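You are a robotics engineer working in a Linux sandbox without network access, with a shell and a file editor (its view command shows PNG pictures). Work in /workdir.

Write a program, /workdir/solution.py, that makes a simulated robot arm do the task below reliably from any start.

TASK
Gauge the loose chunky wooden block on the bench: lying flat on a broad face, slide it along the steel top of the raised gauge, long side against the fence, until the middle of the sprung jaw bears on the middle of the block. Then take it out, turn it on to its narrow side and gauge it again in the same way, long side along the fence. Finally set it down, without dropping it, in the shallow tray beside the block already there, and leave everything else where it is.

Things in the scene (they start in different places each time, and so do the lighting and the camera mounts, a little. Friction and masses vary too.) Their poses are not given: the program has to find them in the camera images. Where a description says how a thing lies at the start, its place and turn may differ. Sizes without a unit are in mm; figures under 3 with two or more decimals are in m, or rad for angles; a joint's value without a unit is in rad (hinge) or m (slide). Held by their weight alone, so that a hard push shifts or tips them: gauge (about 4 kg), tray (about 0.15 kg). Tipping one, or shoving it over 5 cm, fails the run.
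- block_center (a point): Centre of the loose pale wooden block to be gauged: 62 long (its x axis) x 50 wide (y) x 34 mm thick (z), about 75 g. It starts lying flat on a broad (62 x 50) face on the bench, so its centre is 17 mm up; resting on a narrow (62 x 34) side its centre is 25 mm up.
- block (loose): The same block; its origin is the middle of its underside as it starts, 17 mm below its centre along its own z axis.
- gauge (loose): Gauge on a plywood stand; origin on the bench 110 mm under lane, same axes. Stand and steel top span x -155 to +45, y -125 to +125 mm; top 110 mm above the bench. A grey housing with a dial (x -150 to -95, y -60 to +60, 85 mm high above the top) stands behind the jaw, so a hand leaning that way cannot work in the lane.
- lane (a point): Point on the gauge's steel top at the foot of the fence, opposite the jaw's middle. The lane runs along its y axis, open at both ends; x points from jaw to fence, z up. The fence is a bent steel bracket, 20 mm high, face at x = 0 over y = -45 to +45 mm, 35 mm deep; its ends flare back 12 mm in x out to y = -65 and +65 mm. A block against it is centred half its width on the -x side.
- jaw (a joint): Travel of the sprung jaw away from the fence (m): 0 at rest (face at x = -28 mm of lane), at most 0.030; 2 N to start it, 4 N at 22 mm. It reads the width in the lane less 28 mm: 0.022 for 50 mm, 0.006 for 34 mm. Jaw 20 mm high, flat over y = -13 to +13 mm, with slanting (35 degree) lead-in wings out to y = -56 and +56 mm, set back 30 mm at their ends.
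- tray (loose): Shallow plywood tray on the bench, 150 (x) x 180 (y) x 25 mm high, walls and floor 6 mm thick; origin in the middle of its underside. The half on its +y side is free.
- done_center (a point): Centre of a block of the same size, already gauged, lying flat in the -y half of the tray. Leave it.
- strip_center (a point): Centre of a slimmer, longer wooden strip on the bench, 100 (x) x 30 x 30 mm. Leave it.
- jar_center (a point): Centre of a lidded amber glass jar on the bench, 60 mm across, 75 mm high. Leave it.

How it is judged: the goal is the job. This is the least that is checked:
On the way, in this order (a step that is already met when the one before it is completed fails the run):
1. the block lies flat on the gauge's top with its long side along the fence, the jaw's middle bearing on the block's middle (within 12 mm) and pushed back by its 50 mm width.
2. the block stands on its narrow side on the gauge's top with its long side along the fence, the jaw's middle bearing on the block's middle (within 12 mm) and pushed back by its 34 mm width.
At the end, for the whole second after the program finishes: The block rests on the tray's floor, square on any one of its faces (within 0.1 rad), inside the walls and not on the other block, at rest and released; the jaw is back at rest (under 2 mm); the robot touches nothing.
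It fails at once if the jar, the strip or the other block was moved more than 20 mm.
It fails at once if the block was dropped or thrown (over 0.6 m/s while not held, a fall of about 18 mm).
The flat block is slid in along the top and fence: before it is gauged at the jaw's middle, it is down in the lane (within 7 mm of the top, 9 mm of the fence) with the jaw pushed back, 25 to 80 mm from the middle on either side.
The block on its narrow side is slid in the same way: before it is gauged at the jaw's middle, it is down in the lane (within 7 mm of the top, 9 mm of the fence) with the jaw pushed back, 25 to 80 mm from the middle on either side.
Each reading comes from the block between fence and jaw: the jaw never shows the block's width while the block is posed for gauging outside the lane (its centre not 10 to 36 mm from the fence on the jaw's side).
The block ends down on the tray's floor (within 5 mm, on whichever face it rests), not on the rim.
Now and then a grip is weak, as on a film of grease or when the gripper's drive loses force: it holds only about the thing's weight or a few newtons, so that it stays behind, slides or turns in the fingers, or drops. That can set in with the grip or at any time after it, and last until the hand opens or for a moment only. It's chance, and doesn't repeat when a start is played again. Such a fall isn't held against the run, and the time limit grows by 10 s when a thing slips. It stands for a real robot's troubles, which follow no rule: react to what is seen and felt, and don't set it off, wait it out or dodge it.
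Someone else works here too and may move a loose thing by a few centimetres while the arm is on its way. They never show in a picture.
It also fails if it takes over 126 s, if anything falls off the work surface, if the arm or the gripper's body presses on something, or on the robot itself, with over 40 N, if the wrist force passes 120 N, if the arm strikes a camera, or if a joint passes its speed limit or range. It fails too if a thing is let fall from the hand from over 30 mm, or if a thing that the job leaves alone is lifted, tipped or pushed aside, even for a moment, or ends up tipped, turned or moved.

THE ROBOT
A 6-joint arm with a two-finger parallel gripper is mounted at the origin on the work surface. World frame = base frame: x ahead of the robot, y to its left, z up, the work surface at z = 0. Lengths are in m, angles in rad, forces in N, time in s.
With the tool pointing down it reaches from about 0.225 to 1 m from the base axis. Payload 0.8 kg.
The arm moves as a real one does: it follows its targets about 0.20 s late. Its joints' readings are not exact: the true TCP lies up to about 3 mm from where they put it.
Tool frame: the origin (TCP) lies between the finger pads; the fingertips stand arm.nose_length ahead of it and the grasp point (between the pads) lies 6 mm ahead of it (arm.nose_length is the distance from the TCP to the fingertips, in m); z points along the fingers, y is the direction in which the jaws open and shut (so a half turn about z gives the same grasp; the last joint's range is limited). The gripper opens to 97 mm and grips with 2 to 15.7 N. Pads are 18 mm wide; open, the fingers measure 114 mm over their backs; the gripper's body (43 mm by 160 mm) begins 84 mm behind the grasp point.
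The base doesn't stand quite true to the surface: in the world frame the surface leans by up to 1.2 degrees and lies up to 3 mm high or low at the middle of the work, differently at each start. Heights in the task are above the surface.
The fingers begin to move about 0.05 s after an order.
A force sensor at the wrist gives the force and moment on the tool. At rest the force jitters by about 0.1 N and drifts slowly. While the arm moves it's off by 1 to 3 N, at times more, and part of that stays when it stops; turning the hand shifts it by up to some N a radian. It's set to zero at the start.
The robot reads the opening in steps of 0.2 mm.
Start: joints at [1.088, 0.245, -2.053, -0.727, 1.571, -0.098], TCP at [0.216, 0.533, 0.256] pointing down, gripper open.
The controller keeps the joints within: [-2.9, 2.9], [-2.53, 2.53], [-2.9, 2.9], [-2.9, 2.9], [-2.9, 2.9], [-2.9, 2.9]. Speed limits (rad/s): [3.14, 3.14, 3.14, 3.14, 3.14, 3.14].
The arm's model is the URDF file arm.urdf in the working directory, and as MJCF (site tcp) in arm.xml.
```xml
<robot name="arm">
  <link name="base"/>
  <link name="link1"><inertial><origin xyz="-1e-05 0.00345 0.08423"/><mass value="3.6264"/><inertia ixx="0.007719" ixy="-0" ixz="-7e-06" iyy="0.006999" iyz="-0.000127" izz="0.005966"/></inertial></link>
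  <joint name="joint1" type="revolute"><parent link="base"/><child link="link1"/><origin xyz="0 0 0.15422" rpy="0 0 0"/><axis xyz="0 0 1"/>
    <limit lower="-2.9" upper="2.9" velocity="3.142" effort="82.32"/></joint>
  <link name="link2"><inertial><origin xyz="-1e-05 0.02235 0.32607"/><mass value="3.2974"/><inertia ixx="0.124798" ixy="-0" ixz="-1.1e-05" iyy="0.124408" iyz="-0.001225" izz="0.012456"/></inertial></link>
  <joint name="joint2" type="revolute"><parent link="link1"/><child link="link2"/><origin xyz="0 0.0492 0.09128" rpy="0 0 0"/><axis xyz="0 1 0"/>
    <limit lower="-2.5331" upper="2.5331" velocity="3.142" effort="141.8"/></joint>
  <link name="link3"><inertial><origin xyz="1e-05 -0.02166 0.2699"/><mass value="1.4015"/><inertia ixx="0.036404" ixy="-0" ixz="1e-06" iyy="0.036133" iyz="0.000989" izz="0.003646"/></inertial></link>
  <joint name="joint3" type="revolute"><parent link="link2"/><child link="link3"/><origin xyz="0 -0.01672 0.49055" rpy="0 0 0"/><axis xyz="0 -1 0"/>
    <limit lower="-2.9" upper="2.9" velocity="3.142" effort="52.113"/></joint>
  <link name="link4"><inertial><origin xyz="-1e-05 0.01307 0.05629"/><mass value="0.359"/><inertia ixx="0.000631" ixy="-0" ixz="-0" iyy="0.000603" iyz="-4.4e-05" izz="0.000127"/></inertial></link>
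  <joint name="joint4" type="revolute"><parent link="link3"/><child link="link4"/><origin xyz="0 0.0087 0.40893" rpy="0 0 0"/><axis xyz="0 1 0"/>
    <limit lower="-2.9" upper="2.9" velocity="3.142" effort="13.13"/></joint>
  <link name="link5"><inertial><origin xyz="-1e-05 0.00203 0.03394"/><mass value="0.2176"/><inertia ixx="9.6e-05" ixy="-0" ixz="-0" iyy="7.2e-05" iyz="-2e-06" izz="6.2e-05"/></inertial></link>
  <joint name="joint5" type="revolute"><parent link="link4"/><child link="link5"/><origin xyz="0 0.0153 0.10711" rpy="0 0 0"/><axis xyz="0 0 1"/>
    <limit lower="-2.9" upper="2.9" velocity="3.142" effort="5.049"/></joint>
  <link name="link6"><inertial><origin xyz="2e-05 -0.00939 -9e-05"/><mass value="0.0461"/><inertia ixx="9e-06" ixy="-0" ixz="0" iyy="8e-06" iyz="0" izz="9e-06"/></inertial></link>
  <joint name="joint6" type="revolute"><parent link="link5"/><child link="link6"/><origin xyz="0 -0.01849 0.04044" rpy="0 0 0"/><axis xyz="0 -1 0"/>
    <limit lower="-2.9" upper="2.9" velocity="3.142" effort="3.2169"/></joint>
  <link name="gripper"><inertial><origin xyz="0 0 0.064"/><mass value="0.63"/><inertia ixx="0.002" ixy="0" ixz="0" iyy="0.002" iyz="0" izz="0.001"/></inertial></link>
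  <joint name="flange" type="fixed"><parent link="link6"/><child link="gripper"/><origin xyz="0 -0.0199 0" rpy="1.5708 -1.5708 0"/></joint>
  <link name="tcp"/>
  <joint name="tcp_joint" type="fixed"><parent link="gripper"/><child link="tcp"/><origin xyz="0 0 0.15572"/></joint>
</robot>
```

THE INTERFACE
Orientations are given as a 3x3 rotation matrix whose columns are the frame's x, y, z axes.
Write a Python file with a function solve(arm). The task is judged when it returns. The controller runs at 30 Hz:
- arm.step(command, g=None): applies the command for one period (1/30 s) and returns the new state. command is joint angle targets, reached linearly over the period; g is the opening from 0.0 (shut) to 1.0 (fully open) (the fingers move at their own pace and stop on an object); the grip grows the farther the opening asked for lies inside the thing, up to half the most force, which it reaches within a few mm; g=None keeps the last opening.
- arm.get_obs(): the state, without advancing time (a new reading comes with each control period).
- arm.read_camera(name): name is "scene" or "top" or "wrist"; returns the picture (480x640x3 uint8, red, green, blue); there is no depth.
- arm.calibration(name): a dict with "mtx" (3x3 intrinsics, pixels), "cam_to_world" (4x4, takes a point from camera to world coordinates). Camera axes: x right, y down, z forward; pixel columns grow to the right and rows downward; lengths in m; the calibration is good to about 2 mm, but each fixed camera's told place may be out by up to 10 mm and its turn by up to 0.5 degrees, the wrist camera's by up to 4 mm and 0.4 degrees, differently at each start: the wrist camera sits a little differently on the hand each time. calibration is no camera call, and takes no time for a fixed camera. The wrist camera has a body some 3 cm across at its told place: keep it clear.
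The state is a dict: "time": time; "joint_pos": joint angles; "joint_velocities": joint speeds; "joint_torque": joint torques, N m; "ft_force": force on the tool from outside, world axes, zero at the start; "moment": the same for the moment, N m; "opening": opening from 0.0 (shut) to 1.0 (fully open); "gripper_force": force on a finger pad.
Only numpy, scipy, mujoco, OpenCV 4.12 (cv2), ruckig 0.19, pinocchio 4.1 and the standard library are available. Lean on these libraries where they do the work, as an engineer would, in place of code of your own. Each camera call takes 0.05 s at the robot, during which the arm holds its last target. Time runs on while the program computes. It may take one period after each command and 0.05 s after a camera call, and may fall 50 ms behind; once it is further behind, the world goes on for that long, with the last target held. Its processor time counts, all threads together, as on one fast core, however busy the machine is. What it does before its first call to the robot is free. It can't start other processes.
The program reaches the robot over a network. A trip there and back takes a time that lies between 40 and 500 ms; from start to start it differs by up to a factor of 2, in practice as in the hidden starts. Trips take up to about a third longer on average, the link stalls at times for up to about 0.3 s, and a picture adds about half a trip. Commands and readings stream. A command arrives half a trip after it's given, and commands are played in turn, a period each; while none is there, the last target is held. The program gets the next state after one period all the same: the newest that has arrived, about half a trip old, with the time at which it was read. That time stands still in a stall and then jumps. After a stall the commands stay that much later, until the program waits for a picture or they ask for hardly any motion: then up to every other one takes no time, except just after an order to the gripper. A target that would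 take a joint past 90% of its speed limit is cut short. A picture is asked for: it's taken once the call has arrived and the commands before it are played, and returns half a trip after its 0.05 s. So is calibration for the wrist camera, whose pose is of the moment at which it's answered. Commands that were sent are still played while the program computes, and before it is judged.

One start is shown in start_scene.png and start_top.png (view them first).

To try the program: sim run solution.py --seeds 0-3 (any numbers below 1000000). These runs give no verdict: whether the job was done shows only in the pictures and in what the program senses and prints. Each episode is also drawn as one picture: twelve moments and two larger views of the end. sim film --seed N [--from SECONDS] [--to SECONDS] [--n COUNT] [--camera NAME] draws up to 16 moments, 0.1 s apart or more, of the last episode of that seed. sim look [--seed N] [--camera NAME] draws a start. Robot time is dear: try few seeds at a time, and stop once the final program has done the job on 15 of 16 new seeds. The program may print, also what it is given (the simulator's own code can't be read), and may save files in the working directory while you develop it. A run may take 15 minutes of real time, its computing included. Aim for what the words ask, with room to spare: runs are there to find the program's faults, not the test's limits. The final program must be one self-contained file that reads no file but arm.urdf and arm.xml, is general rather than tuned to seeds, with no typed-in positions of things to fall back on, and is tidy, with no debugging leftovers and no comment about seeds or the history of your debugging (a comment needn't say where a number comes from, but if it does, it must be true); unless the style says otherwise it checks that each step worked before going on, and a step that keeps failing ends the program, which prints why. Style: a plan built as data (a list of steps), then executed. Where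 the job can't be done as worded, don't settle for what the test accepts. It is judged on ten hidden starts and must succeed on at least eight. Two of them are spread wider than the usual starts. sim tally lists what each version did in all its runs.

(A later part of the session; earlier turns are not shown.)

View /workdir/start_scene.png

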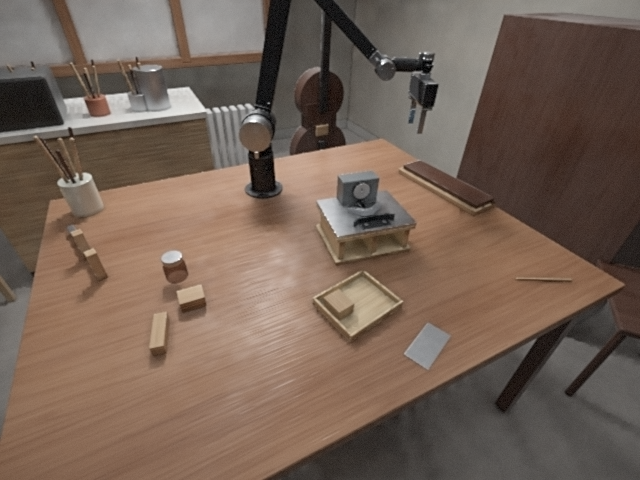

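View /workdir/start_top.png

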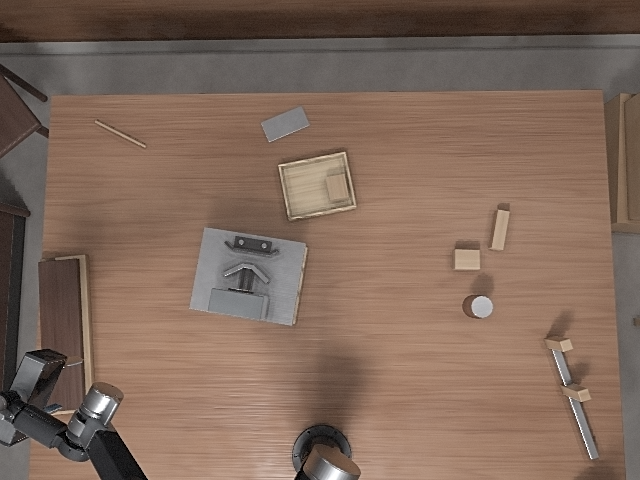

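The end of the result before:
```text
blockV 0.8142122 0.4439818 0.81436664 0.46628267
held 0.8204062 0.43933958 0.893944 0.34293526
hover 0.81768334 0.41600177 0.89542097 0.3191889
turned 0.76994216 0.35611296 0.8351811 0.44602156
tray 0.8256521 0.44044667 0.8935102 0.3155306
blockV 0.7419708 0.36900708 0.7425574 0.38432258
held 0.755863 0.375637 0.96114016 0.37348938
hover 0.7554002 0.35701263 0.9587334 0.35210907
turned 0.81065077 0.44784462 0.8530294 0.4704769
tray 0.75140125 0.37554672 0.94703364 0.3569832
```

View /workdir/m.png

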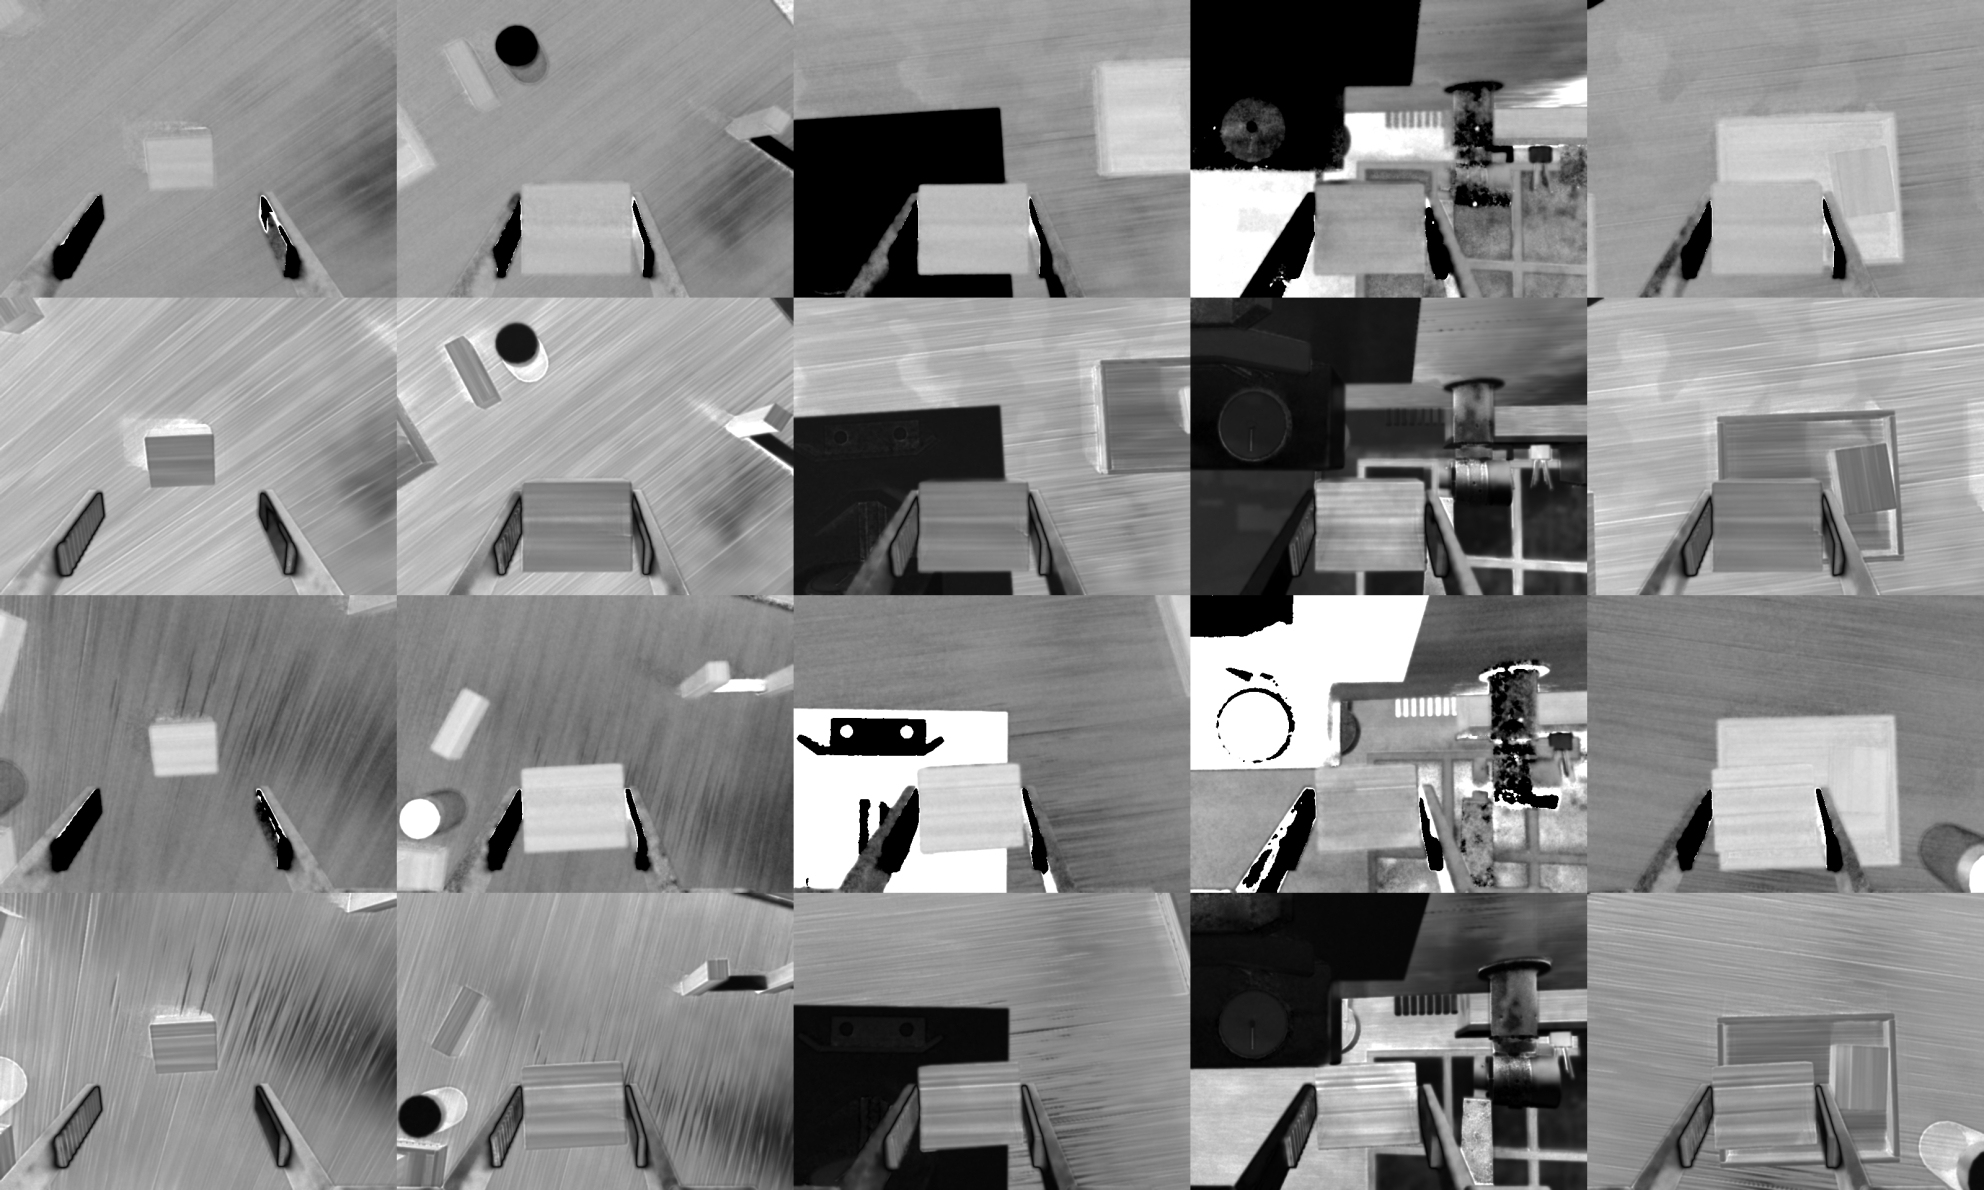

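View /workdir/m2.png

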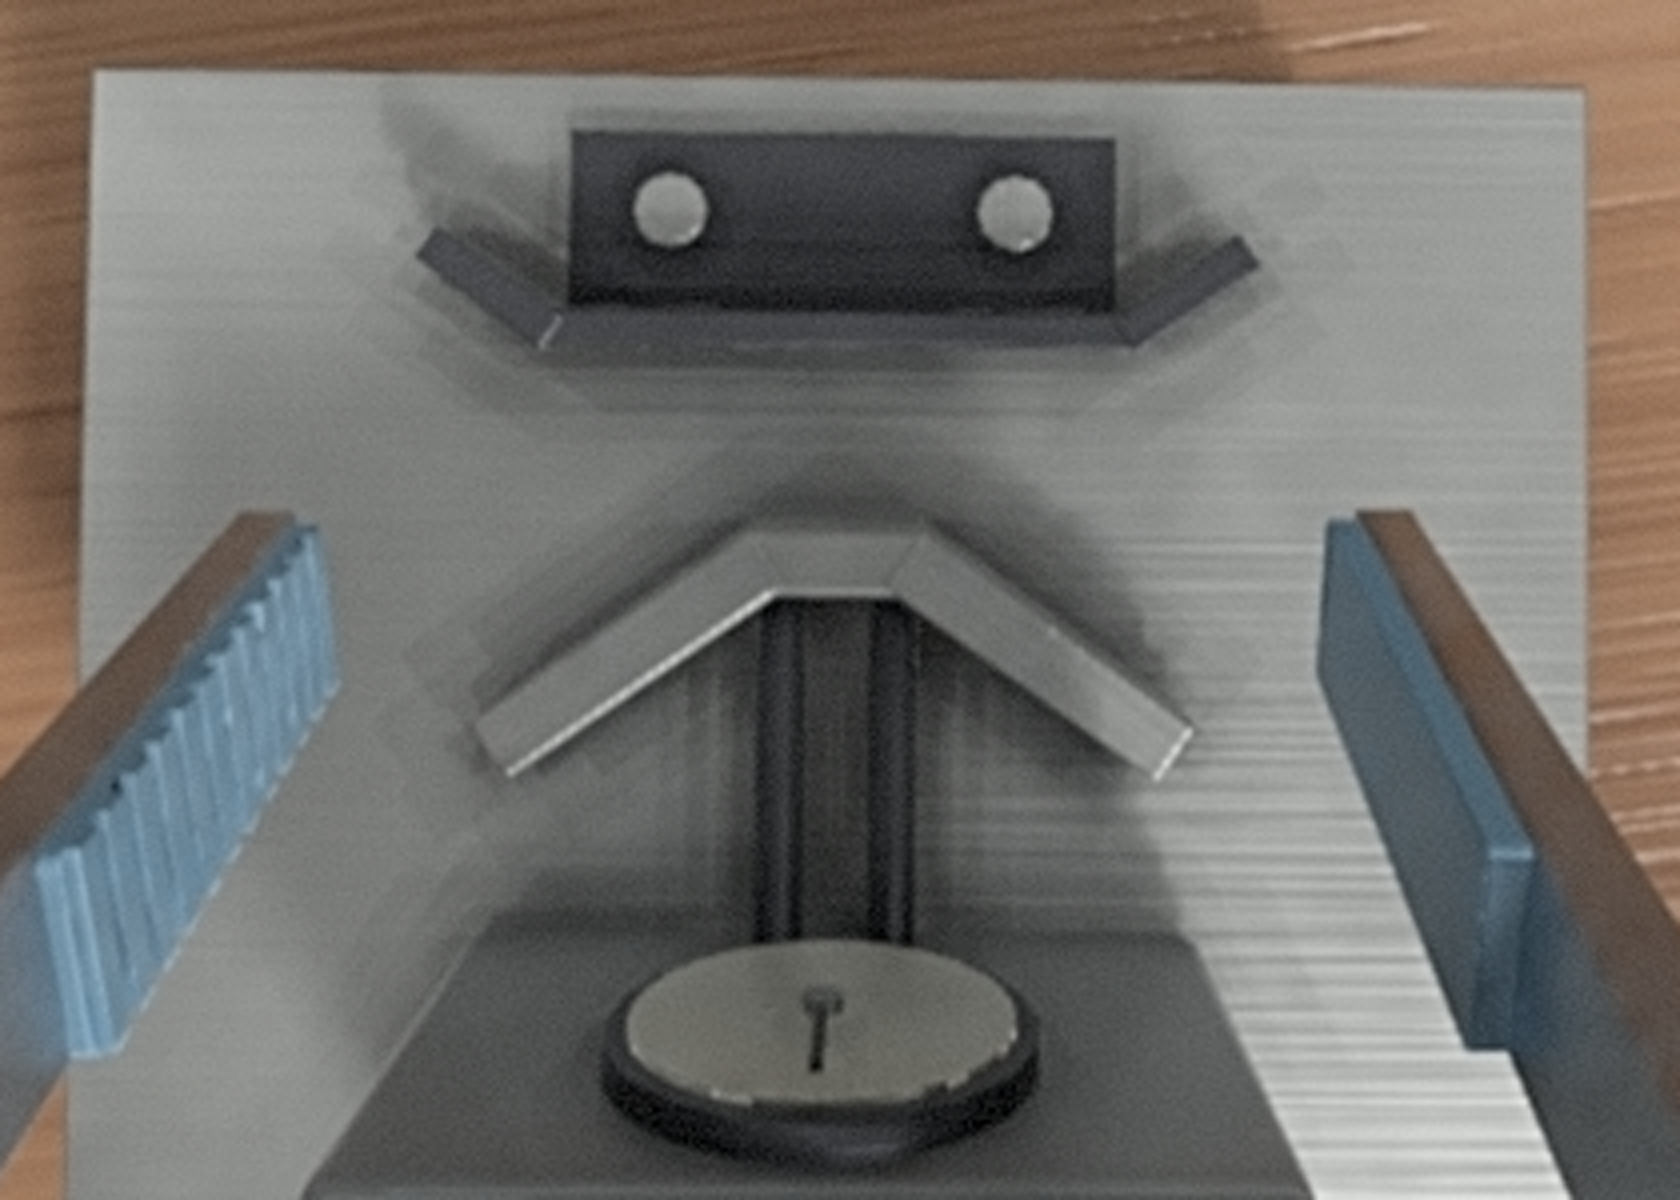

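```bash
cd /workdir; python - <<'E'
import pickle,glob,cv2,numpy as np,mujoco,time
from scipy.optimize import least_squares
from scipy.spatial.transform import Rotation as Ro
np.set_printoptions(precision=1,suppress=True)
S,log,pics=pickle.load(open(sorted(glob.glob('d/p2_*'))[1],'rb'))
K=pics[2][3]['mtx']
px=lambda u,v:np.array([(u+.5)/4-.5+80,(v+.5)/4-.5+180])
M=np.array([[0.0002,-0.9528,-0.3036,83],[1,.0001,.0005,9.4],[-.0005,-.3036,.9528,-135.4]])
def pr(P,R,t):
    c=(np.array(P,float)-t)@R;return c[:2]/c[2]*K[0,0]+K[:2,2]
def f(x):
    t=M[:,3]+x[:3];zt,zb,th,w=x[3:7];R=M[:,:3]
    # right pad: tip near inner, tip far inner, base far inner, base near inner, base near outer ; left: tip near inner, tip far inner, base far inner
    L=[((w,48.5,zt),(1328,520)),((-w,48.5,zt),(1316,668)),((-w,48.5,zb),(1464,1048)),((w,48.5,zb),(1490,855)),((w,48.5+th,zb),(1535,855)),((w,-48.5,zt),(318,527)),((-w,-48.5,zt),(338,683)),((-w,-48.5,zb),(118,1052)),((w,-48.5-th,zb),(36,860))]
    return np.r_[np.concatenate([pr(P,R,t)-px(*u) for P,u in L]),(zt-16.5)*3]
r=least_squares(f,[0,0,0,16,-20,3,9]);print(r.x,r.fun)
def g(x):
    R=M[:,:3]*0+Ro.from_rotvec(x[3:6]).as_matrix()@np.array([[0,-1,0],[-1,0,0],[0,0,-1.]]);t=x[:3]
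    L=[((45,125,0),(94,69)),((45,-125,0),(1586,90)),((0,45,20),(540,345)),((0,-45,20),(1135,347)),((12,65,20),(416,255)),((12,-65,20),(1260,264)),((35,45,x[6]),(571,130)),((35,-45,x[6]),(1116,139)),((x[7],125,0),(64,1190)),((x[8],-125,0),(1587,760)),((-95,60,85),(300,1195)),((-95,-60,85),(1312,1195)),((x[9],0,20),(840,311)),((-28,13,20),(750,530)),((-28,-13,20),(925,532)),((-58,56,20),(470,722)),((-58,-56,20),(1196,735)),((x[10],0,20),(835,597))]
    return np.concatenate([pr(P,R,t)-px(*u) for P,u in L])
r=least_squares(g,[0,0,290,0,0,0,3,-130,-70,5,-38]);print(r.x,r.fun)
m=mujoco.MjModel.from_xml_string('<mujoco><worldbody><geom type="box" size=".01 .004 .05"/><geom type="box" size=".1 .1 .05"/></worldbody></mujoco>');d=mujoco.MjData(m)
from scipy.optimize import minimize
rng=np.random.default_rng(0);bad=0
for i in range(300):
    R=Ro.random(random_state=i).as_matrix() if i%2 else Ro.from_euler('y',.35*(i%4)/2).as_matrix();p=rng.uniform(-.14,.14,3)
    d.geom_xpos[0]=p;d.geom_xmat[0]=R.ravel();d.geom_xpos[1]=0;d.geom_xmat[1]=np.eye(3).ravel()
    D=mujoco.mj_geomDistance(m,d,0,1,.2,None)
    h=m.geom_size
    o=minimize(lambda x:1e4*(np.maximum(abs(p+R@x)-h[1],0)**2).sum(),np.zeros(3),bounds=list(zip(-h[0],h[0])),tol=1e-12)
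    if abs(max(D,0)-np.sqrt(o.fun)/100)>3e-4: bad+=1;print(i,D,np.sqrt(o.fun)/100)
print(bad);t=time.time()
for i in range(10000):mujoco.mj_geomDistance(m,d,0,1,.2,None)
print((time.time()-t)*100,'us')
E
```

```text
[  1.4   0.3   0.5  16.5 -33.6   3.2   8.3] [ 0.1  1.3  0.1  1.9  0.5  0.6 -0.4  0.2 -0.2  0.2  1.  -0.5  0.3 -1.9
 -0.8 -0.4 -0.2 -1.1  0. ]
[  12.5   -8.4  289.    -0.    -0.     0.     1.4 -140.1  -67.9    6.
  -38.2] [-1.3 -1.7  1.3 -1.3  1.6  0.3 -1.5  1.5  0.4  2.9 -0.5  3.4  0.4 -0.3
  0.  -0.5  0.9  0.  -0.4 -0.  -2.1 -1.5  2.5 -0.8 -0.2 -0.   0.5  0.
 -1.2 -0.1 -0.3  0.2 -0.2 -1.6  0.1  0. ]
33 0.0 0.01939164111598561
34 0.0 0.014588444739371457
67 0.0 0.01480587130102365
119 0.0 0.014742670692169035
152 0.0 0.012238503372802287
199 0.0 0.003556846061927701
236 0.0 0.00036415964386327104
268 0.0 0.014891153165582649
271 0.0 0.000510802882255787
275 0.0 0.02032743995364462
283 0.0 0.02669740053996976
11
1.171565055847168 us
```

```bash
cd /workdir; cat > part1.py <<'E'
"""Gauge a wooden block flat and on its narrow side, then set it down in the tray.

The block is held by its two ends, the hand leaning a little towards the gauge's housing.
A quarter turn about the axis through the pads stands it on its narrow side and leaves the
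hand leaning out over the fence, so one grasp serves for both readings.

Things are found roughly in the top picture and then exactly, just before each is touched,
by fitting their edges in the wrist picture. The gauge's top and fence and the tray's floor
are found by touch. A block that slips is put down, or searched for, and grasped anew.

Poses are 4x4 matrices. Lengths are in metres, except in the shape helpers, which take mm.
"""
import itertools
from collections import deque, namedtuple
from functools import cached_property

import cv2
import mujoco
import numpy as np
from ruckig import InputParameter, Ruckig, Trajectory
from scipy.spatial.transform import Rotation

cv2.setNumThreads(1)
inv, norm = np.linalg.inv, np.linalg.norm
X, Y, Z = np.eye(3)


class StepFailed(Exception):
    """A step's check did not pass."""


class Slipped(StepFailed):
    """The block is no longer held as it was."""


# ---------------------------------------------------------------- geometry

def turn(vector):
    return cv2.Rodrigues(np.asarray(vector, float))[0]


def rotvec(rotation):
    return Rotation.from_matrix(rotation).as_rotvec()


def pose(position=(0, 0, 0), rotation=np.eye(3)):
    result = np.eye(4)
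    result[:3, :3], result[:3, 3] = rotation, position
    return result


def shifted(frame, offset):
    return pose(frame[:3, 3] + offset, frame[:3, :3])


def apply(frame, points):
    return np.asarray(points) @ frame[:3, :3].T + frame[:3, 3]


def difference(a, b):
    """Distance and angle between two poses."""
    return norm(a[:3, 3] - b[:3, 3]), norm(rotvec(a[:3, :3].T @ b[:3, :3]))


def heading(vector):
    return np.arctan2(vector[1], vector[0])


Box = namedtuple("Box", "frame half")
CORNERS = np.array(list(itertools.product((-1, 1), repeat=3)))
HALF_TURNS = [pose(rotation=np.diag(d)) for d in ((1, 1, 1), (1, -1, -1), (-1, 1, -1), (-1, -1, 1))]


def box(x, y, z):
    spans = np.array([x, y, z]) / 1000
    return Box(pose(spans.mean(1)), np.ptp(spans, axis=1) / 2)


def wall(start, end, thickness, height):
    """An upright wall whose face runs from start to end; its thickness lies towards +x."""
    start, end = np.array([*start, height / 2]), np.array([*end, height / 2])
    along = (end - start) / norm(end - start)
    across = np.cross(along, Z) * np.sign(along[1])
    return Box(pose((start + end + across * thickness) / 2000, turn(Z * heading(along))),
               np.array([norm(end - start), abs(thickness), height]) / 2000)


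def placed(frame, boxes):
    return [Box(frame @ b.frame, b.half) for b in boxes]


def corners(b):
    return apply(b.frame, CORNERS * b.half)


def face_edges(b, axis=2, side=1):
    ring = (CORNERS * b.half)[CORNERS[:, axis] == side][[0, 1, 3, 2]]
    return apply(b.frame, np.stack([ring, np.roll(ring, -1, 0)], 1))


def gap(first, second):
    """The least gap between two sets of boxes along their separating axes; negative if they overlap."""
    fa, ha = (np.array(v)[:, None] for v in zip(*first))
    fb, hb = (np.array(v)[None] for v in zip(*second))
    a, b = np.broadcast_arrays(fa[..., :3, :3].swapaxes(-1, -2), fb[..., :3, :3].swapaxes(-1, -2))
    crossed = np.cross(a[..., :, None, :], b[..., None, :, :]).reshape(*a.shape[:2], 9, 3)
    axes = np.concatenate([a, b, crossed], -2)
    axes = axes / (norm(axes, axis=-1, keepdims=True) + 1e-12)
    apart = abs(axes @ (fa - fb)[..., :3, 3:])
    reach = abs(axes @ a.swapaxes(-1, -2)) @ ha[..., None] + abs(axes @ b.swapaxes(-1, -2)) @ hb[..., None]
    return (apart - reach).max(-2).min()


def hidden(eye, points, boxes):
    """Which of the points lie behind one of the boxes, seen from the eye."""
    if not boxes:
        return np.zeros(len(points), bool)
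    frames, halves = (np.array(v) for v in zip(*boxes))
    halves = halves[:, None] - 0.0004
    origin = (eye - frames[:, None, :3, 3]) @ frames[:, :3, :3]
    ray = (points - eye) @ frames[:, :3, :3] + 1e-12
    low, high = (-halves - origin) / ray, (halves - origin) / ray
    enter, leave = np.minimum(low, high).max(-1), np.maximum(low, high).min(-1)
    return ((enter < leave) & (enter < 1) & (leave > 0)).any(0)


# ---------------------------------------------------------------- shapes

# What the task does not give (wall and pad thicknesses, pad length, lid) is measured in wrist pictures.
BLOCK = box((-31, 31), (-25, 25), (-17, 17))
FLAT, NARROW, ON_END = np.eye(3), turn(X * np.pi / 2), turn(Y * np.pi / 2)
STRIP = box((-50, 50), (-15, 15), (0, 30))
JAR = [Box(pose(Z * 0.0375, turn(Z * a)), np.array([0.030, 0.0125, 0.0375])) for a in np.arange(4) * np.pi / 4]
LID_RADIUS, JAR_HEIGHT = 0.0265, 0.075

GAUGE_HEIGHT, FENCE_HEIGHT = 0.110, 0.020
STAND = box((-155, 45), (-125, 125), (-110, 0))
HOUSING = box((-150, -95), (-60, 60), (0, 85))
DIAL = box((-96, -86), (-28, 28), (22, 78))
FOOT = box((0, 35), (-45, 45), (0, 3))
FENCE = [wall((0, -45), (0, 45), 6, 20), wall((0, 45), (12, 65), 5, 20), wall((0, -45), (12, -65), 5, 20)]
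JAW = [wall((-28, -13), (-28, 13), -10, 20), wall((-28, 13), (-58, 56), -10, 20),
       wall((-28, -13), (-58, -56), -10, 20), box((-95, -38), (-14, 14), (0, 16))]
GAUGE = [STAND, HOUSING, DIAL, FOOT, *FENCE]

TRAY_FLOOR = 0.006
TRAY_OUTSIDE = box((-75, 75), (-90, 90), (0, 25))
TRAY_INSIDE = box((-69, 69), (-84, 84), (6, 25))
TRAY = [box((-75, 75), (-90, 90), (0, 6)), box((-75, -69), (-90, 90), (0, 25)), box((69, 75), (-90, 90), (0, 25)),
        box((-75, 75), (-90, -84), (0, 25)), box((-75, 75), (84, 90), (0, 25))]

FULL_OPENING, GRASP_POINT = 0.097, 0.006
PALM = box((-21.5, 21.5), (-80, 80), (-156, -78))
PADS = [box((-8.5, 8.5), y, (-33.5, 16.5)) for y in ((48.5, 51.5), (-51.5, -48.5))]


def fingers(opening):
    return [box((-9, 9), (side * opening * 500, side * (opening * 500 + 9)), (-78, 17)) for side in (-1, 1)]


# A shape gives its solid boxes, its edges as seen from a point, and whether it is pale wood throughout.
Shape = namedtuple("Shape", "solids edges pale")


def facing_edges(b, eye):
    """The edges of those faces of a box that are well turned towards the eye."""
    local = apply(inv(b.frame), eye)
    facing = (abs(local) - b.half) / norm(local)
    return np.concatenate([face_edges(b, i, np.sign(local[i])) for i in range(3) if facing[i] > 0.4 * facing.max()])


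def lid_edges():
    angles = np.linspace(0, 2 * np.pi, 21)
    ring = np.c_[LID_RADIUS * np.cos(angles), LID_RADIUS * np.sin(angles), np.full(21, JAR_HEIGHT)]
    return np.stack([ring[:-1], ring[1:]], 1)


GAUGE_EDGES = np.concatenate([face_edges(STAND), face_edges(FOOT), face_edges(HOUSING), face_edges(HOUSING, 0),
                              *(face_edges(b) for b in FENCE)])
TRAY_EDGES = np.concatenate([face_edges(TRAY_OUTSIDE), face_edges(TRAY_INSIDE)])
SHAPES = {
    "block": Shape([BLOCK], lambda eye: facing_edges(BLOCK, eye), True),
    "strip": Shape([STRIP], lambda eye: facing_edges(STRIP, eye), True),
    "tray": Shape(TRAY, lambda eye: TRAY_EDGES, True),
    "gauge": Shape(GAUGE, lambda eye: GAUGE_EDGES, False),
    "jar": Shape([], lambda eye: lid_edges(), False),
}


# ---------------------------------------------------------------- vision

Fit = namedtuple("Fit", "frame score")


class Picture:
    """A camera picture, and the fitting of shapes to it."""

    BINS = 8            # edge directions told apart in the coarse search
    PIECE = 14          # pixels of model edge per measurement
    FULL_EDGE = 0.10    # gradient of the log colour that counts as a full edge

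    def __init__(self, rgb, intrinsics, frame, hand=()):
        self.intrinsics, self.frame, self.hand = intrinsics, frame, list(hand)
        self.eye = frame[:3, 3]
        self.height, self.width = rgb.shape[:2]
        self.log = cv2.log(cv2.GaussianBlur(rgb.astype(np.float32), (0, 0), 0.9) + 6)
        # Brightness, red against blue and green against the two, scaled to like contrast.
        self.colour = cv2.transform(self.log, np.array([[0.3, 0.5, 0.2], [1.5, 0, -1.5], [-4, 8, -4]], np.float32))

    @cached_property
    def materials(self):
        """Maps of pale wood, which is yellower than the bench, and of grey metal."""
        red, green, blue = cv2.split(self.log)
        saturation, hue = cv2.magnitude(red - green, green - blue), np.arctan2(green - blue, red - green)
        wood = saturation[::6, ::6] > 0.2
        if not wood.any():
            raise StepFailed("no bench in the picture")
        grey = saturation < 0.4 * np.median(saturation[::6, ::6][wood])
        pale = np.clip((hue - np.percentile(hue[::6, ::6][wood], 45) - 0.01) / 0.06, 0, 1) * ~grey * (hue > 0)
        return pale.astype(np.float32), grey.astype(np.float32)

    @cached_property
    def directed_edges(self):
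        """Edge strength by direction, at half size."""
        gx, gy = (cv2.Sobel(self.colour, -1, *d, scale=1 / 8) for d in ((1, 0), (0, 1)))
        add = np.ones((1, 3), np.float32)
        cos2, sin2 = (cv2.resize(cv2.transform(v, add), None, fx=0.5, fy=0.5, interpolation=cv2.INTER_AREA)
                      for v in (gx * gx - gy * gy, 2 * gx * gy))
        energy = cv2.magnitude(cos2, sin2) + 1e-9
        strength = np.minimum(np.sqrt(energy) / self.FULL_EDGE, 1)
        angles = (np.arange(self.BINS) * 2 * np.pi / self.BINS).astype(np.float32)
        return [strength * np.clip(2 * (cos2 * np.cos(a) + sin2 * np.sin(a)) / energy - 0.7, 0, 1) for a in angles]

    def project(self, points):
        local = (points - self.eye) @ self.frame[:3, :3]
        return local[..., :2] / np.maximum(local[..., 2:], 1e-3) * self.intrinsics[0, 0] + self.intrinsics[:2, 2]

    def on_level(self, pixel, height):
        ray = self.frame[:3, :3] @ inv(self.intrinsics) @ [*pixel, 1]
        return self.eye + ray * (height - self.eye[2]) / ray[2]

    def pixel_size(self, point):
        return norm(point - self.eye) / self.intrinsics[0, 0]

    def contains(self, pixels, margin=4):
        return ((pixels > margin) & (pixels < [self.width - 1 - margin, self.height - 1 - margin])).all(-1)

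    def outline(self, points):
        return cv2.convexHull(np.rint(self.project(points)).clip(-4000, 4000).astype(np.int32))

    def pieces(self, shape, frame, others):
        """The shape's visible edges, cut into short pieces, in the shape's own frame."""
        edges = shape.edges(apply(inv(frame), self.eye))
        ends = self.project(apply(frame, edges))
        counts = np.clip(np.rint(norm(ends[:, 1] - ends[:, 0], axis=1) / self.PIECE), 1, 24).astype(int)
        index = np.repeat(np.arange(len(edges)), counts)
        share = (np.concatenate([np.arange(n) for n in counts])[:, None] + [0.15, 0.85]) / counts[index, None]
        cut = edges[index, :1] + share[..., None] * (edges[index, 1:] - edges[index, :1])
        world = apply(frame, cut)
        pixels = self.project(world)
        covered = hidden(self.eye, world.reshape(-1, 3), [*placed(frame, shape.solids), *others, *self.hand])
        usable = self.contains(pixels).all(1) & (norm(pixels[:, 1] - pixels[:, 0], axis=1) > 3)
        return cut[usable & ~covered.reshape(-1, 2).any(1)]

    def measure(self, world, reach):
        """For each piece: its normal in the picture, and the offset and strength of the best edge near it."""
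        ends = self.project(world)
        along = ends[:, 1] - ends[:, 0]
        normal = along[:, ::-1] * [-1, 1] / norm(along, axis=1, keepdims=True)
        offsets = np.arange(-reach - 2, reach + 3)
        spots = (ends[:, None, None, 0] + np.linspace(0, 1, 5)[:, None] * along[:, None, None]
                 + offsets[:, None, None] * normal[:, None, None]).astype(np.float32)
        samples = cv2.remap(self.colour, spots.reshape(len(ends), -1, 2), None, cv2.INTER_LINEAR,
                            borderMode=cv2.BORDER_REPLICATE)
        profile = samples.reshape(len(ends), len(offsets), 5, 3).mean(2)
        strength = norm(profile[:, 2:] - profile[:, :-2], axis=2) / 2
        best = (strength[:, 1:-1] * np.exp(-0.5 * (offsets[2:-2] / reach) ** 2)).argmax(1)
        before, peak, after = (strength[np.arange(len(ends)), best + i] for i in range(3))
        fraction = np.clip(0.5 * (after - before) / np.maximum(2 * peak - before - after, 1e-6), -1, 1)
        is_peak = peak > 0.9 * np.maximum(before, after)
        return normal, best - reach + fraction, np.minimum(peak / self.FULL_EDGE, 1) * is_peak

    def refine(self, shape, frame, sigma, others=(), reaches=(6, 4, 3, 2, 2)):
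        """Pull a pose on to the picture's edges. sigma is how far it may shift and turn, in world axes."""
        cut = self.pieces(shape, frame, others)
        if len(cut) < 6:
            return Fit(frame, 0.0)
        stiffness, moved = np.diag(1 / np.square(sigma)), np.zeros(6)
        for reach in reaches:
            world = apply(frame, cut)
            normal, offset, strength = self.measure(world, reach)
            middle = world.mean(1)
            local = (middle - self.eye) @ self.frame[:3, :3]
            slope = np.c_[normal, -(normal * local[:, :2]).sum(1) / local[:, 2]] * self.intrinsics[0, 0] / local[:, 2:]
            slope = slope @ self.frame[:3, :3].T
            jacobian = np.c_[slope, np.cross(middle - frame[:3, 3], slope)]
            step = np.zeros(6)
            for scale in (reach, reach / 2, reach / 4):
                weight = strength / (1 + ((offset - jacobian @ step) / scale) ** 2)
                weighted = jacobian.T * weight
                step = np.linalg.solve(weighted @ jacobian + stiffness, weighted @ offset - stiffness @ moved)
            moved += step
            frame = pose(frame[:3, 3] + step[:3], turn(step[3:]) @ frame[:3, :3])
        _, offset, strength = self.measure(apply(frame, cut), 2)
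        return Fit(frame, float(np.mean(np.sqrt(strength) * np.exp(-(offset / 1.8) ** 2))))

    def paleness(self, solid):
        """How much paler the picture is inside a box's outline than around it."""
        hull = self.outline(corners(solid))
        rim = int(0.005 / self.pixel_size(solid.frame[:3, 3])) + 2
        x, y, w, h = cv2.boundingRect(hull)
        left, top = max(x - rim, 0), max(y - rim, 0)
        pale = self.materials[0][top:max(y + h + rim, 0), left:max(x + w + rim, 0)]
        if min(pale.shape) < 4:
            return 0.0
        inside = cv2.fillConvexPoly(np.zeros(pale.shape, np.uint8), hull - [left, top], 1)
        around = cv2.dilate(inside, np.ones((2 * rim + 1,) * 2, np.uint8)) - inside
        return cv2.mean(pale, inside)[0] - cv2.mean(pale, around)[0]

    def scan(self, shape, frames, shifts, spacing, others=(), count=2):
        """The few poses, among all the frames moved by all the shifts, that best match the picture's edges."""
        spread = 2 * int(0.3 * spacing / self.pixel_size(frames[0][:3, 3]) + 0.8) + 1
        maps = np.stack([cv2.dilate(m, np.ones((spread, spread), np.uint8)) for m in self.directed_edges])
        scores = np.zeros((len(frames), len(shifts)))
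        for row, frame in zip(scores, frames):
            world = apply(frame, self.pieces(shape, frame, others))
            if len(world) < 6:
                continue
            world = world[::len(world) // 50 + 1]
            along = np.diff(self.project(world), axis=1)[:, 0]
            direction = np.rint(np.arctan2(along[:, 0], -along[:, 1]) * self.BINS / np.pi).astype(int) % self.BINS
            pixels = self.project(world.mean(1) + shifts[:, None])
            u, v = np.moveaxis(np.clip(pixels + 0.5, 0, [self.width - 1, self.height - 1]).astype(int), -1, 0)
            row += np.where(self.contains(pixels), maps[direction, v // 2, u // 2], 0.3).mean(1)
            if shape.pale:
                inner = self.project(0.7 * world.mean(1)[::3] + 0.3 * world.mean((0, 1)) + shifts[:, None])
                u, v = np.moveaxis(np.clip(inner, 0, [self.width - 1, self.height - 1]).astype(int), -1, 0)
                row += 0.5 * self.materials[0][v, u].mean(1)
        best = []
        for _ in range(count):
            i, j = np.unravel_index(scores.argmax(), scores.shape)
            best.append(shifted(frames[i], shifts[j]))
            scores[max(i - 2, 0):i + 3, norm(shifts - shifts[j], axis=1) < 1.5 * spacing] = -1
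        return best

    def footprint(self, mask, height, size):
        """Pose of the level rectangle of this size that best fits a mask, anywhere within the arm's reach."""
        cell, origin = 0.005, np.array([0.15, -0.65, height])
        to_world = np.array([[0, cell, origin[0]], [cell, 0, origin[1]], [0, 0, height], [0, 0, 1]])
        plan = cv2.warpPerspective(mask, self.intrinsics @ inv(self.frame)[:3] @ to_world, (260, 160),
                                   flags=cv2.WARP_INVERSE_MAP | cv2.INTER_LINEAR)
        radius = int(np.hypot(*size) / 2 / cell) + 5
        grid = np.stack(np.mgrid[-radius:radius + 1, -radius:radius + 1], -1) * cell
        found = []
        for yaw in np.arange(-12, 12) * np.pi / 24:
            outside = (abs(grid @ turn(Z * yaw)[:2, :2]) - np.divide(size, 2)).max(-1)
            inner, ring = outside < 0, (outside > 0.004) & (outside < 0.018)
            kernel = (inner / inner.sum() - 2 * ring / ring.sum()).astype(np.float32)
            _, score, _, (column, row) = cv2.minMaxLoc(cv2.filter2D(plan, -1, kernel, borderType=cv2.BORDER_CONSTANT))
            found.append(Fit(pose(origin * (X + Y) + [row * cell, column * cell, 0], turn(Z * yaw)), score))
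        return max(found, key=lambda fit: fit.score)


def grid(radius, spacing, first=X, second=Y):
    steps = np.arange(-round(radius / spacing), round(radius / spacing) + 1) * spacing
    return (steps[:, None, None] * first + steps[:, None] * second).reshape(-1, 3)


def spun(frame, angles, axis=Z):
    return [pose(frame[:3, 3], turn(axis * a) @ frame[:3, :3]) for a in angles]


def slack(level, height, tilt, yaw):
    return [level, level, height, tilt, tilt, yaw]


def half_height(rotation):
    return abs(rotation[2]) @ BLOCK.half


def locate(picture, name, frame, others=(), radius=0.05, swing=0.4, sigma=slack(0.02, 0.008, 0.01, 0.1)):
    """Find a thing that may have been shifted by up to radius and turned by up to swing."""
    shape, spacing = SHAPES[name], 0.005
    frames = spun(frame, np.linspace(-swing, swing, 2 * round(swing / 0.05) + 1))
    starts = [frame, *picture.scan(shape, frames, grid(radius, spacing), spacing, others, count=3)]
    return max((picture.refine(shape, start, sigma, others, (8, 6, 4, 3, 2, 2)) for start in starts),
               key=lambda fit: fit.score)


def locate_block(picture, centre, levels, faces, others=(), radius=0.05, tilt=0.01):
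    """Find the block near centre, resting on one of the faces at one of the levels."""
    shape, spacing, fits = SHAPES["block"], 0.004, []
    for level, face in itertools.product(levels, faces):
        frames = spun(pose([*centre[:2], level + half_height(face)], face), np.arange(24) * np.pi / 24)
        for start in picture.scan(shape, frames, grid(radius, spacing), spacing, others):
            frame, score = picture.refine(shape, start, slack(0.02, 0.006, tilt, 0.2), others)
            fits.append(Fit(frame, 0.65 * score + 0.35 * picture.paleness(Box(frame, BLOCK.half))))
    return max(fits, key=lambda fit: fit.score)


def locate_held(picture, tool, held, others=()):
    """Find the block between the pads. Returns its pose in the tool frame, which last was held."""
    shape, sigma = SHAPES["block"], [0.004] * 3 + [0.015] * 3
    expected = tool @ held
    fit = picture.refine(shape, expected, sigma, others, (4, 3, 2, 2))
    if fit.score < 0.85:
        frames = spun(expected, np.linspace(-0.8, 0.8, 17), tool[:3, 1])
        shifts = grid(0.021, 0.003, tool[:3, 0], tool[:3, 2])
        for start in picture.scan(shape, frames, shifts, 0.003, others, count=4):
            other = picture.refine(shape, start, [0.004] * 3 + [0.06] * 3, others)
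            if other.score > fit.score + 0.1:
                fit = other
    return Fit(inv(tool) @ fit.frame, fit.score)


def true_mount(rgb, intrinsics, told):
    """The wrist camera's place on the hand, corrected by where it sees the open pads."""
    edges = np.concatenate([face_edges(PADS[0], 1, -1)[:3], face_edges(PADS[1], 1, 1)[:3]])
    shape = Shape([], lambda eye: edges, False)
    picture = Picture(rgb, intrinsics, told)
    shifts = np.concatenate([grid(0.005, 0.001) + Z * z for z in np.arange(-4, 5) * 0.001])
    fits = [picture.refine(shape, start, [0.004] * 3 + [1e-4] * 3, reaches=(3, 2, 2))
            for start in picture.scan(shape, [pose()], shifts, 0.001, count=4)]
    fit = max(fits, key=lambda f: f.score)
    return Fit(inv(fit.frame) @ told, fit.score)
E
cat > viz.py <<'E'
def draw(img,pic,shape,frame,others=(),col=(0,255,0),s=1):
    for a,b in pic.project(apply(frame,pic.pieces(shape,frame,others))):
        cv2.line(img,tuple(np.rint(((a+.5)*s-.5)*8).astype(int)),tuple(np.rint(((b+.5)*s-.5)*8).astype(int)),col,1,cv2.LINE_AA,3)
def show(f): return np.r_[f[:3,3]*1000,np.degrees(Rotation.from_matrix(f[:3,:3]).as_euler('xyz'))]
np.set_printoptions(precision=1,suppress=True,linewidth=200)
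E
cat > t1.py <<'E'
exec(open('part1.py').read());exec(open('viz.py').read())
import pickle,glob,time
m=mujoco.MjModel.from_xml_path('arm.xml');d=mujoco.MjData(m)
def fk(q):
    d.qpos[:]=q;mujoco.mj_kinematics(m,d);return pose(d.site_xpos[0],d.site_xmat[0].reshape(3,3))
print(face_edges(PADS[0],1,-1)*1000)
for k,f in enumerate(sorted(glob.glob('d/p2_*'))):
    S,log,pics=pickle.load(open(f,'rb'));O=[]
    W=[p for p in pics if p[1]=='wrist'];K=W[0][3]['mtx'];told=inv(fk(W[0][4]['joint_pos']))@W[0][3]['cam_to_world']
    for p in W[:5]:
        t=time.time();M=true_mount(p[2],K,told);print('mount',p[0],(M.frame-told)[:3,3]*1000,round(M.score,2),round(time.time()-t,2))
    M=true_mount(W[0][2],K,told).frame
    _,x,y,gy=S['gauge'];G=pose([x,y,.11],turn(Z*gy))@pose([.055,0,0])
    _,x,y,ty=S['tray'];TR=pose([x,y,0],turn(Z*ty));_,x,y,by=S['block'];B=pose([x,y,.017],turn(Z*by));H=None
    for p in W[1:]:
        t=time.time()
        T=fk(p[4]['joint_pos']);P=Picture(p[2],K,T@M,placed(T,fingers(p[4]['opening']*.097)));img=p[2][...,::-1].copy();oth=[]
        if p[0] in('blockV','block','pre'):
            F=locate_block(P,B[:3,3],[0],[FLAT,NARROW,ON_END]);B=F.frame;draw(img,P,SHAPES['block'],B);print(p[0],show(B),round(F.score,2));H=inv(T)@B
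        if p[0] in('grip','held','hover','turned','tray'):
            F=locate_held(P,T,H);H=F.frame;draw(img,P,SHAPES['block'],T@H);print(p[0],'H',show(H),round(F.score,2));oth=placed(T@H,[BLOCK])
        if p[0] in('gauge','hover','turned'):
            F=locate(P,'gauge',G,oth);G=F.frame;draw(img,P,SHAPES['gauge'],G,oth,(0,0,255));print(p[0],'G',show(G),round(F.score,2))
        if p[0]=='tray':
            F=locate(P,'tray',TR,oth);draw(img,P,SHAPES['tray'],F.frame,oth,(0,0,255));print(p[0],show(F.frame),round(F.score,2))
        if p[0]=='held':
            F=locate(P,'jar',pose([[.53,-.39,0],[.6,-.29,0]][k]),oth,swing=0);draw(img,P,SHAPES['jar'],F.frame,oth,(0,0,255));print('jar',show(F.frame),round(F.score,2))
        print('   t',round(time.time()-t,2));O.append(img)
    cv2.imwrite(f'm{k}.png',np.vstack([np.hstack(O[i:i+3]) for i in (0,3,6)]))
E
python t1.py
```

View /workdir/m0.png

```text
[[[ -8.5  48.5 -33.5]
  [ -8.5  48.5  16.5]]

 [[ -8.5  48.5  16.5]
  [  8.5  48.5  16.5]]

 [[  8.5  48.5  16.5]
  [  8.5  48.5 -33.5]]

 [[  8.5  48.5 -33.5]
  [ -8.5  48.5 -33.5]]]
mount start [ 0.8 -1.7  3.6] 0.78 0.06
mount gauge [ 0.8 -1.8  3.3] 0.81 0.04
mount blockV [ 1.4 -2.1  2.7] 0.74 0.03
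mount block [ 0.7 -1.7  3.8] 0.78 0.03
mount pre [ 1.1 -1.9  3.4] 0.82 0.03
gauge G [583.1 256.6 112.9  -0.8  -0.3  -4.4] 0.7
   t 0.12
blockV [ 359.1 -342.6   18.4   -0.     0.    55.4] 0.86
   t 0.26
block [ 358.7 -342.1   18.6   -0.     0.    55.2] 0.88
   t 0.3
pre [ 358.7 -341.7   17.6   -0.2    0.    55.4] 0.83
   t 0.47
grip H [   0.1   -0.9    4.7 -173.1   -2.3  -92.2] 0.81
   t 0.09
held H [ -10.7    0.9   15.5 -159.9   -1.   -91.2] 0.93
jar [ 554.6 -389.6   -0.8    0.1    0.    -0. ] 0.94
   t 0.11
hover H [  -9.9    0.5   14.9 -160.4   -0.8  -90.8] 0.86
hover G [583.6 255.5 111.    0.1  -0.1  -3.9] 0.74
   t 0.14
turned H [ -10.6    0.1   16.4 -160.9   -0.8  -90.4] 0.86
turned G [583.2 254.4 109.4  -0.2   0.6  -3.4] 0.74
   t 0.14
tray H [ -10.4    0.5   15.2 -161.6   -0.6  -90.6] 0.85
tray [ 595.8 -100.9   -1.8    0.1    0.3   -5.2] 0.77
   t 0.2
mount start [0.9 0.7 1. ] 0.75 0.03
mount gauge [1.1 0.5 0.7] 0.86 0.03
mount blockV [0.8 0.5 0.4] 0.86 0.03
mount block [0.8 0.6 1.7] 0.77 0.03
mount pre [1.2 0.4 0.6] 0.83 0.03
gauge G [522.6 325.2 115.7   0.1   0.1  -8.3] 0.75
   t 0.14
blockV [ 410.2 -405.     9.4   -0.1    0.    18.6] 0.9
   t 0.3
block [ 410.  -404.3    9.7   -0.    -0.    18.3] 0.92
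   t 0.33
pre [ 409.5 -404.7    9.8   -0.2    0.1   18.7] 0.75
   t 0.46
grip H [  -6.8    0.9   24.6 -160.     0.8  -93.5] 0.91
   t 0.01
held H [  -7.6    0.6   25.5 -160.6    0.9  -93. ] 0.89
jar [ 595.8 -308.    -2.2   -0.    -0.     0. ] 0.97
   t 0.05
hover H [  -7.     0.3   25.8 -160.6    0.9  -92.6] 0.9
hover G [522.8 324.2 116.6   0.1   0.2  -8.3] 0.78
   t 0.14
turned H [  -7.2    0.1   26.8 -160.3    0.8  -92.9] 0.86
turned G [518.9 323.8 112.    0.8   0.9  -7.8] 0.74
   t 0.14
tray H [  -7.     0.3   25.7 -160.2    0.8  -92.9] 0.82
tray [ 642.3 -145.8   -2.2    0.3   -0.4    8.9] 0.71
   t 0.2
```

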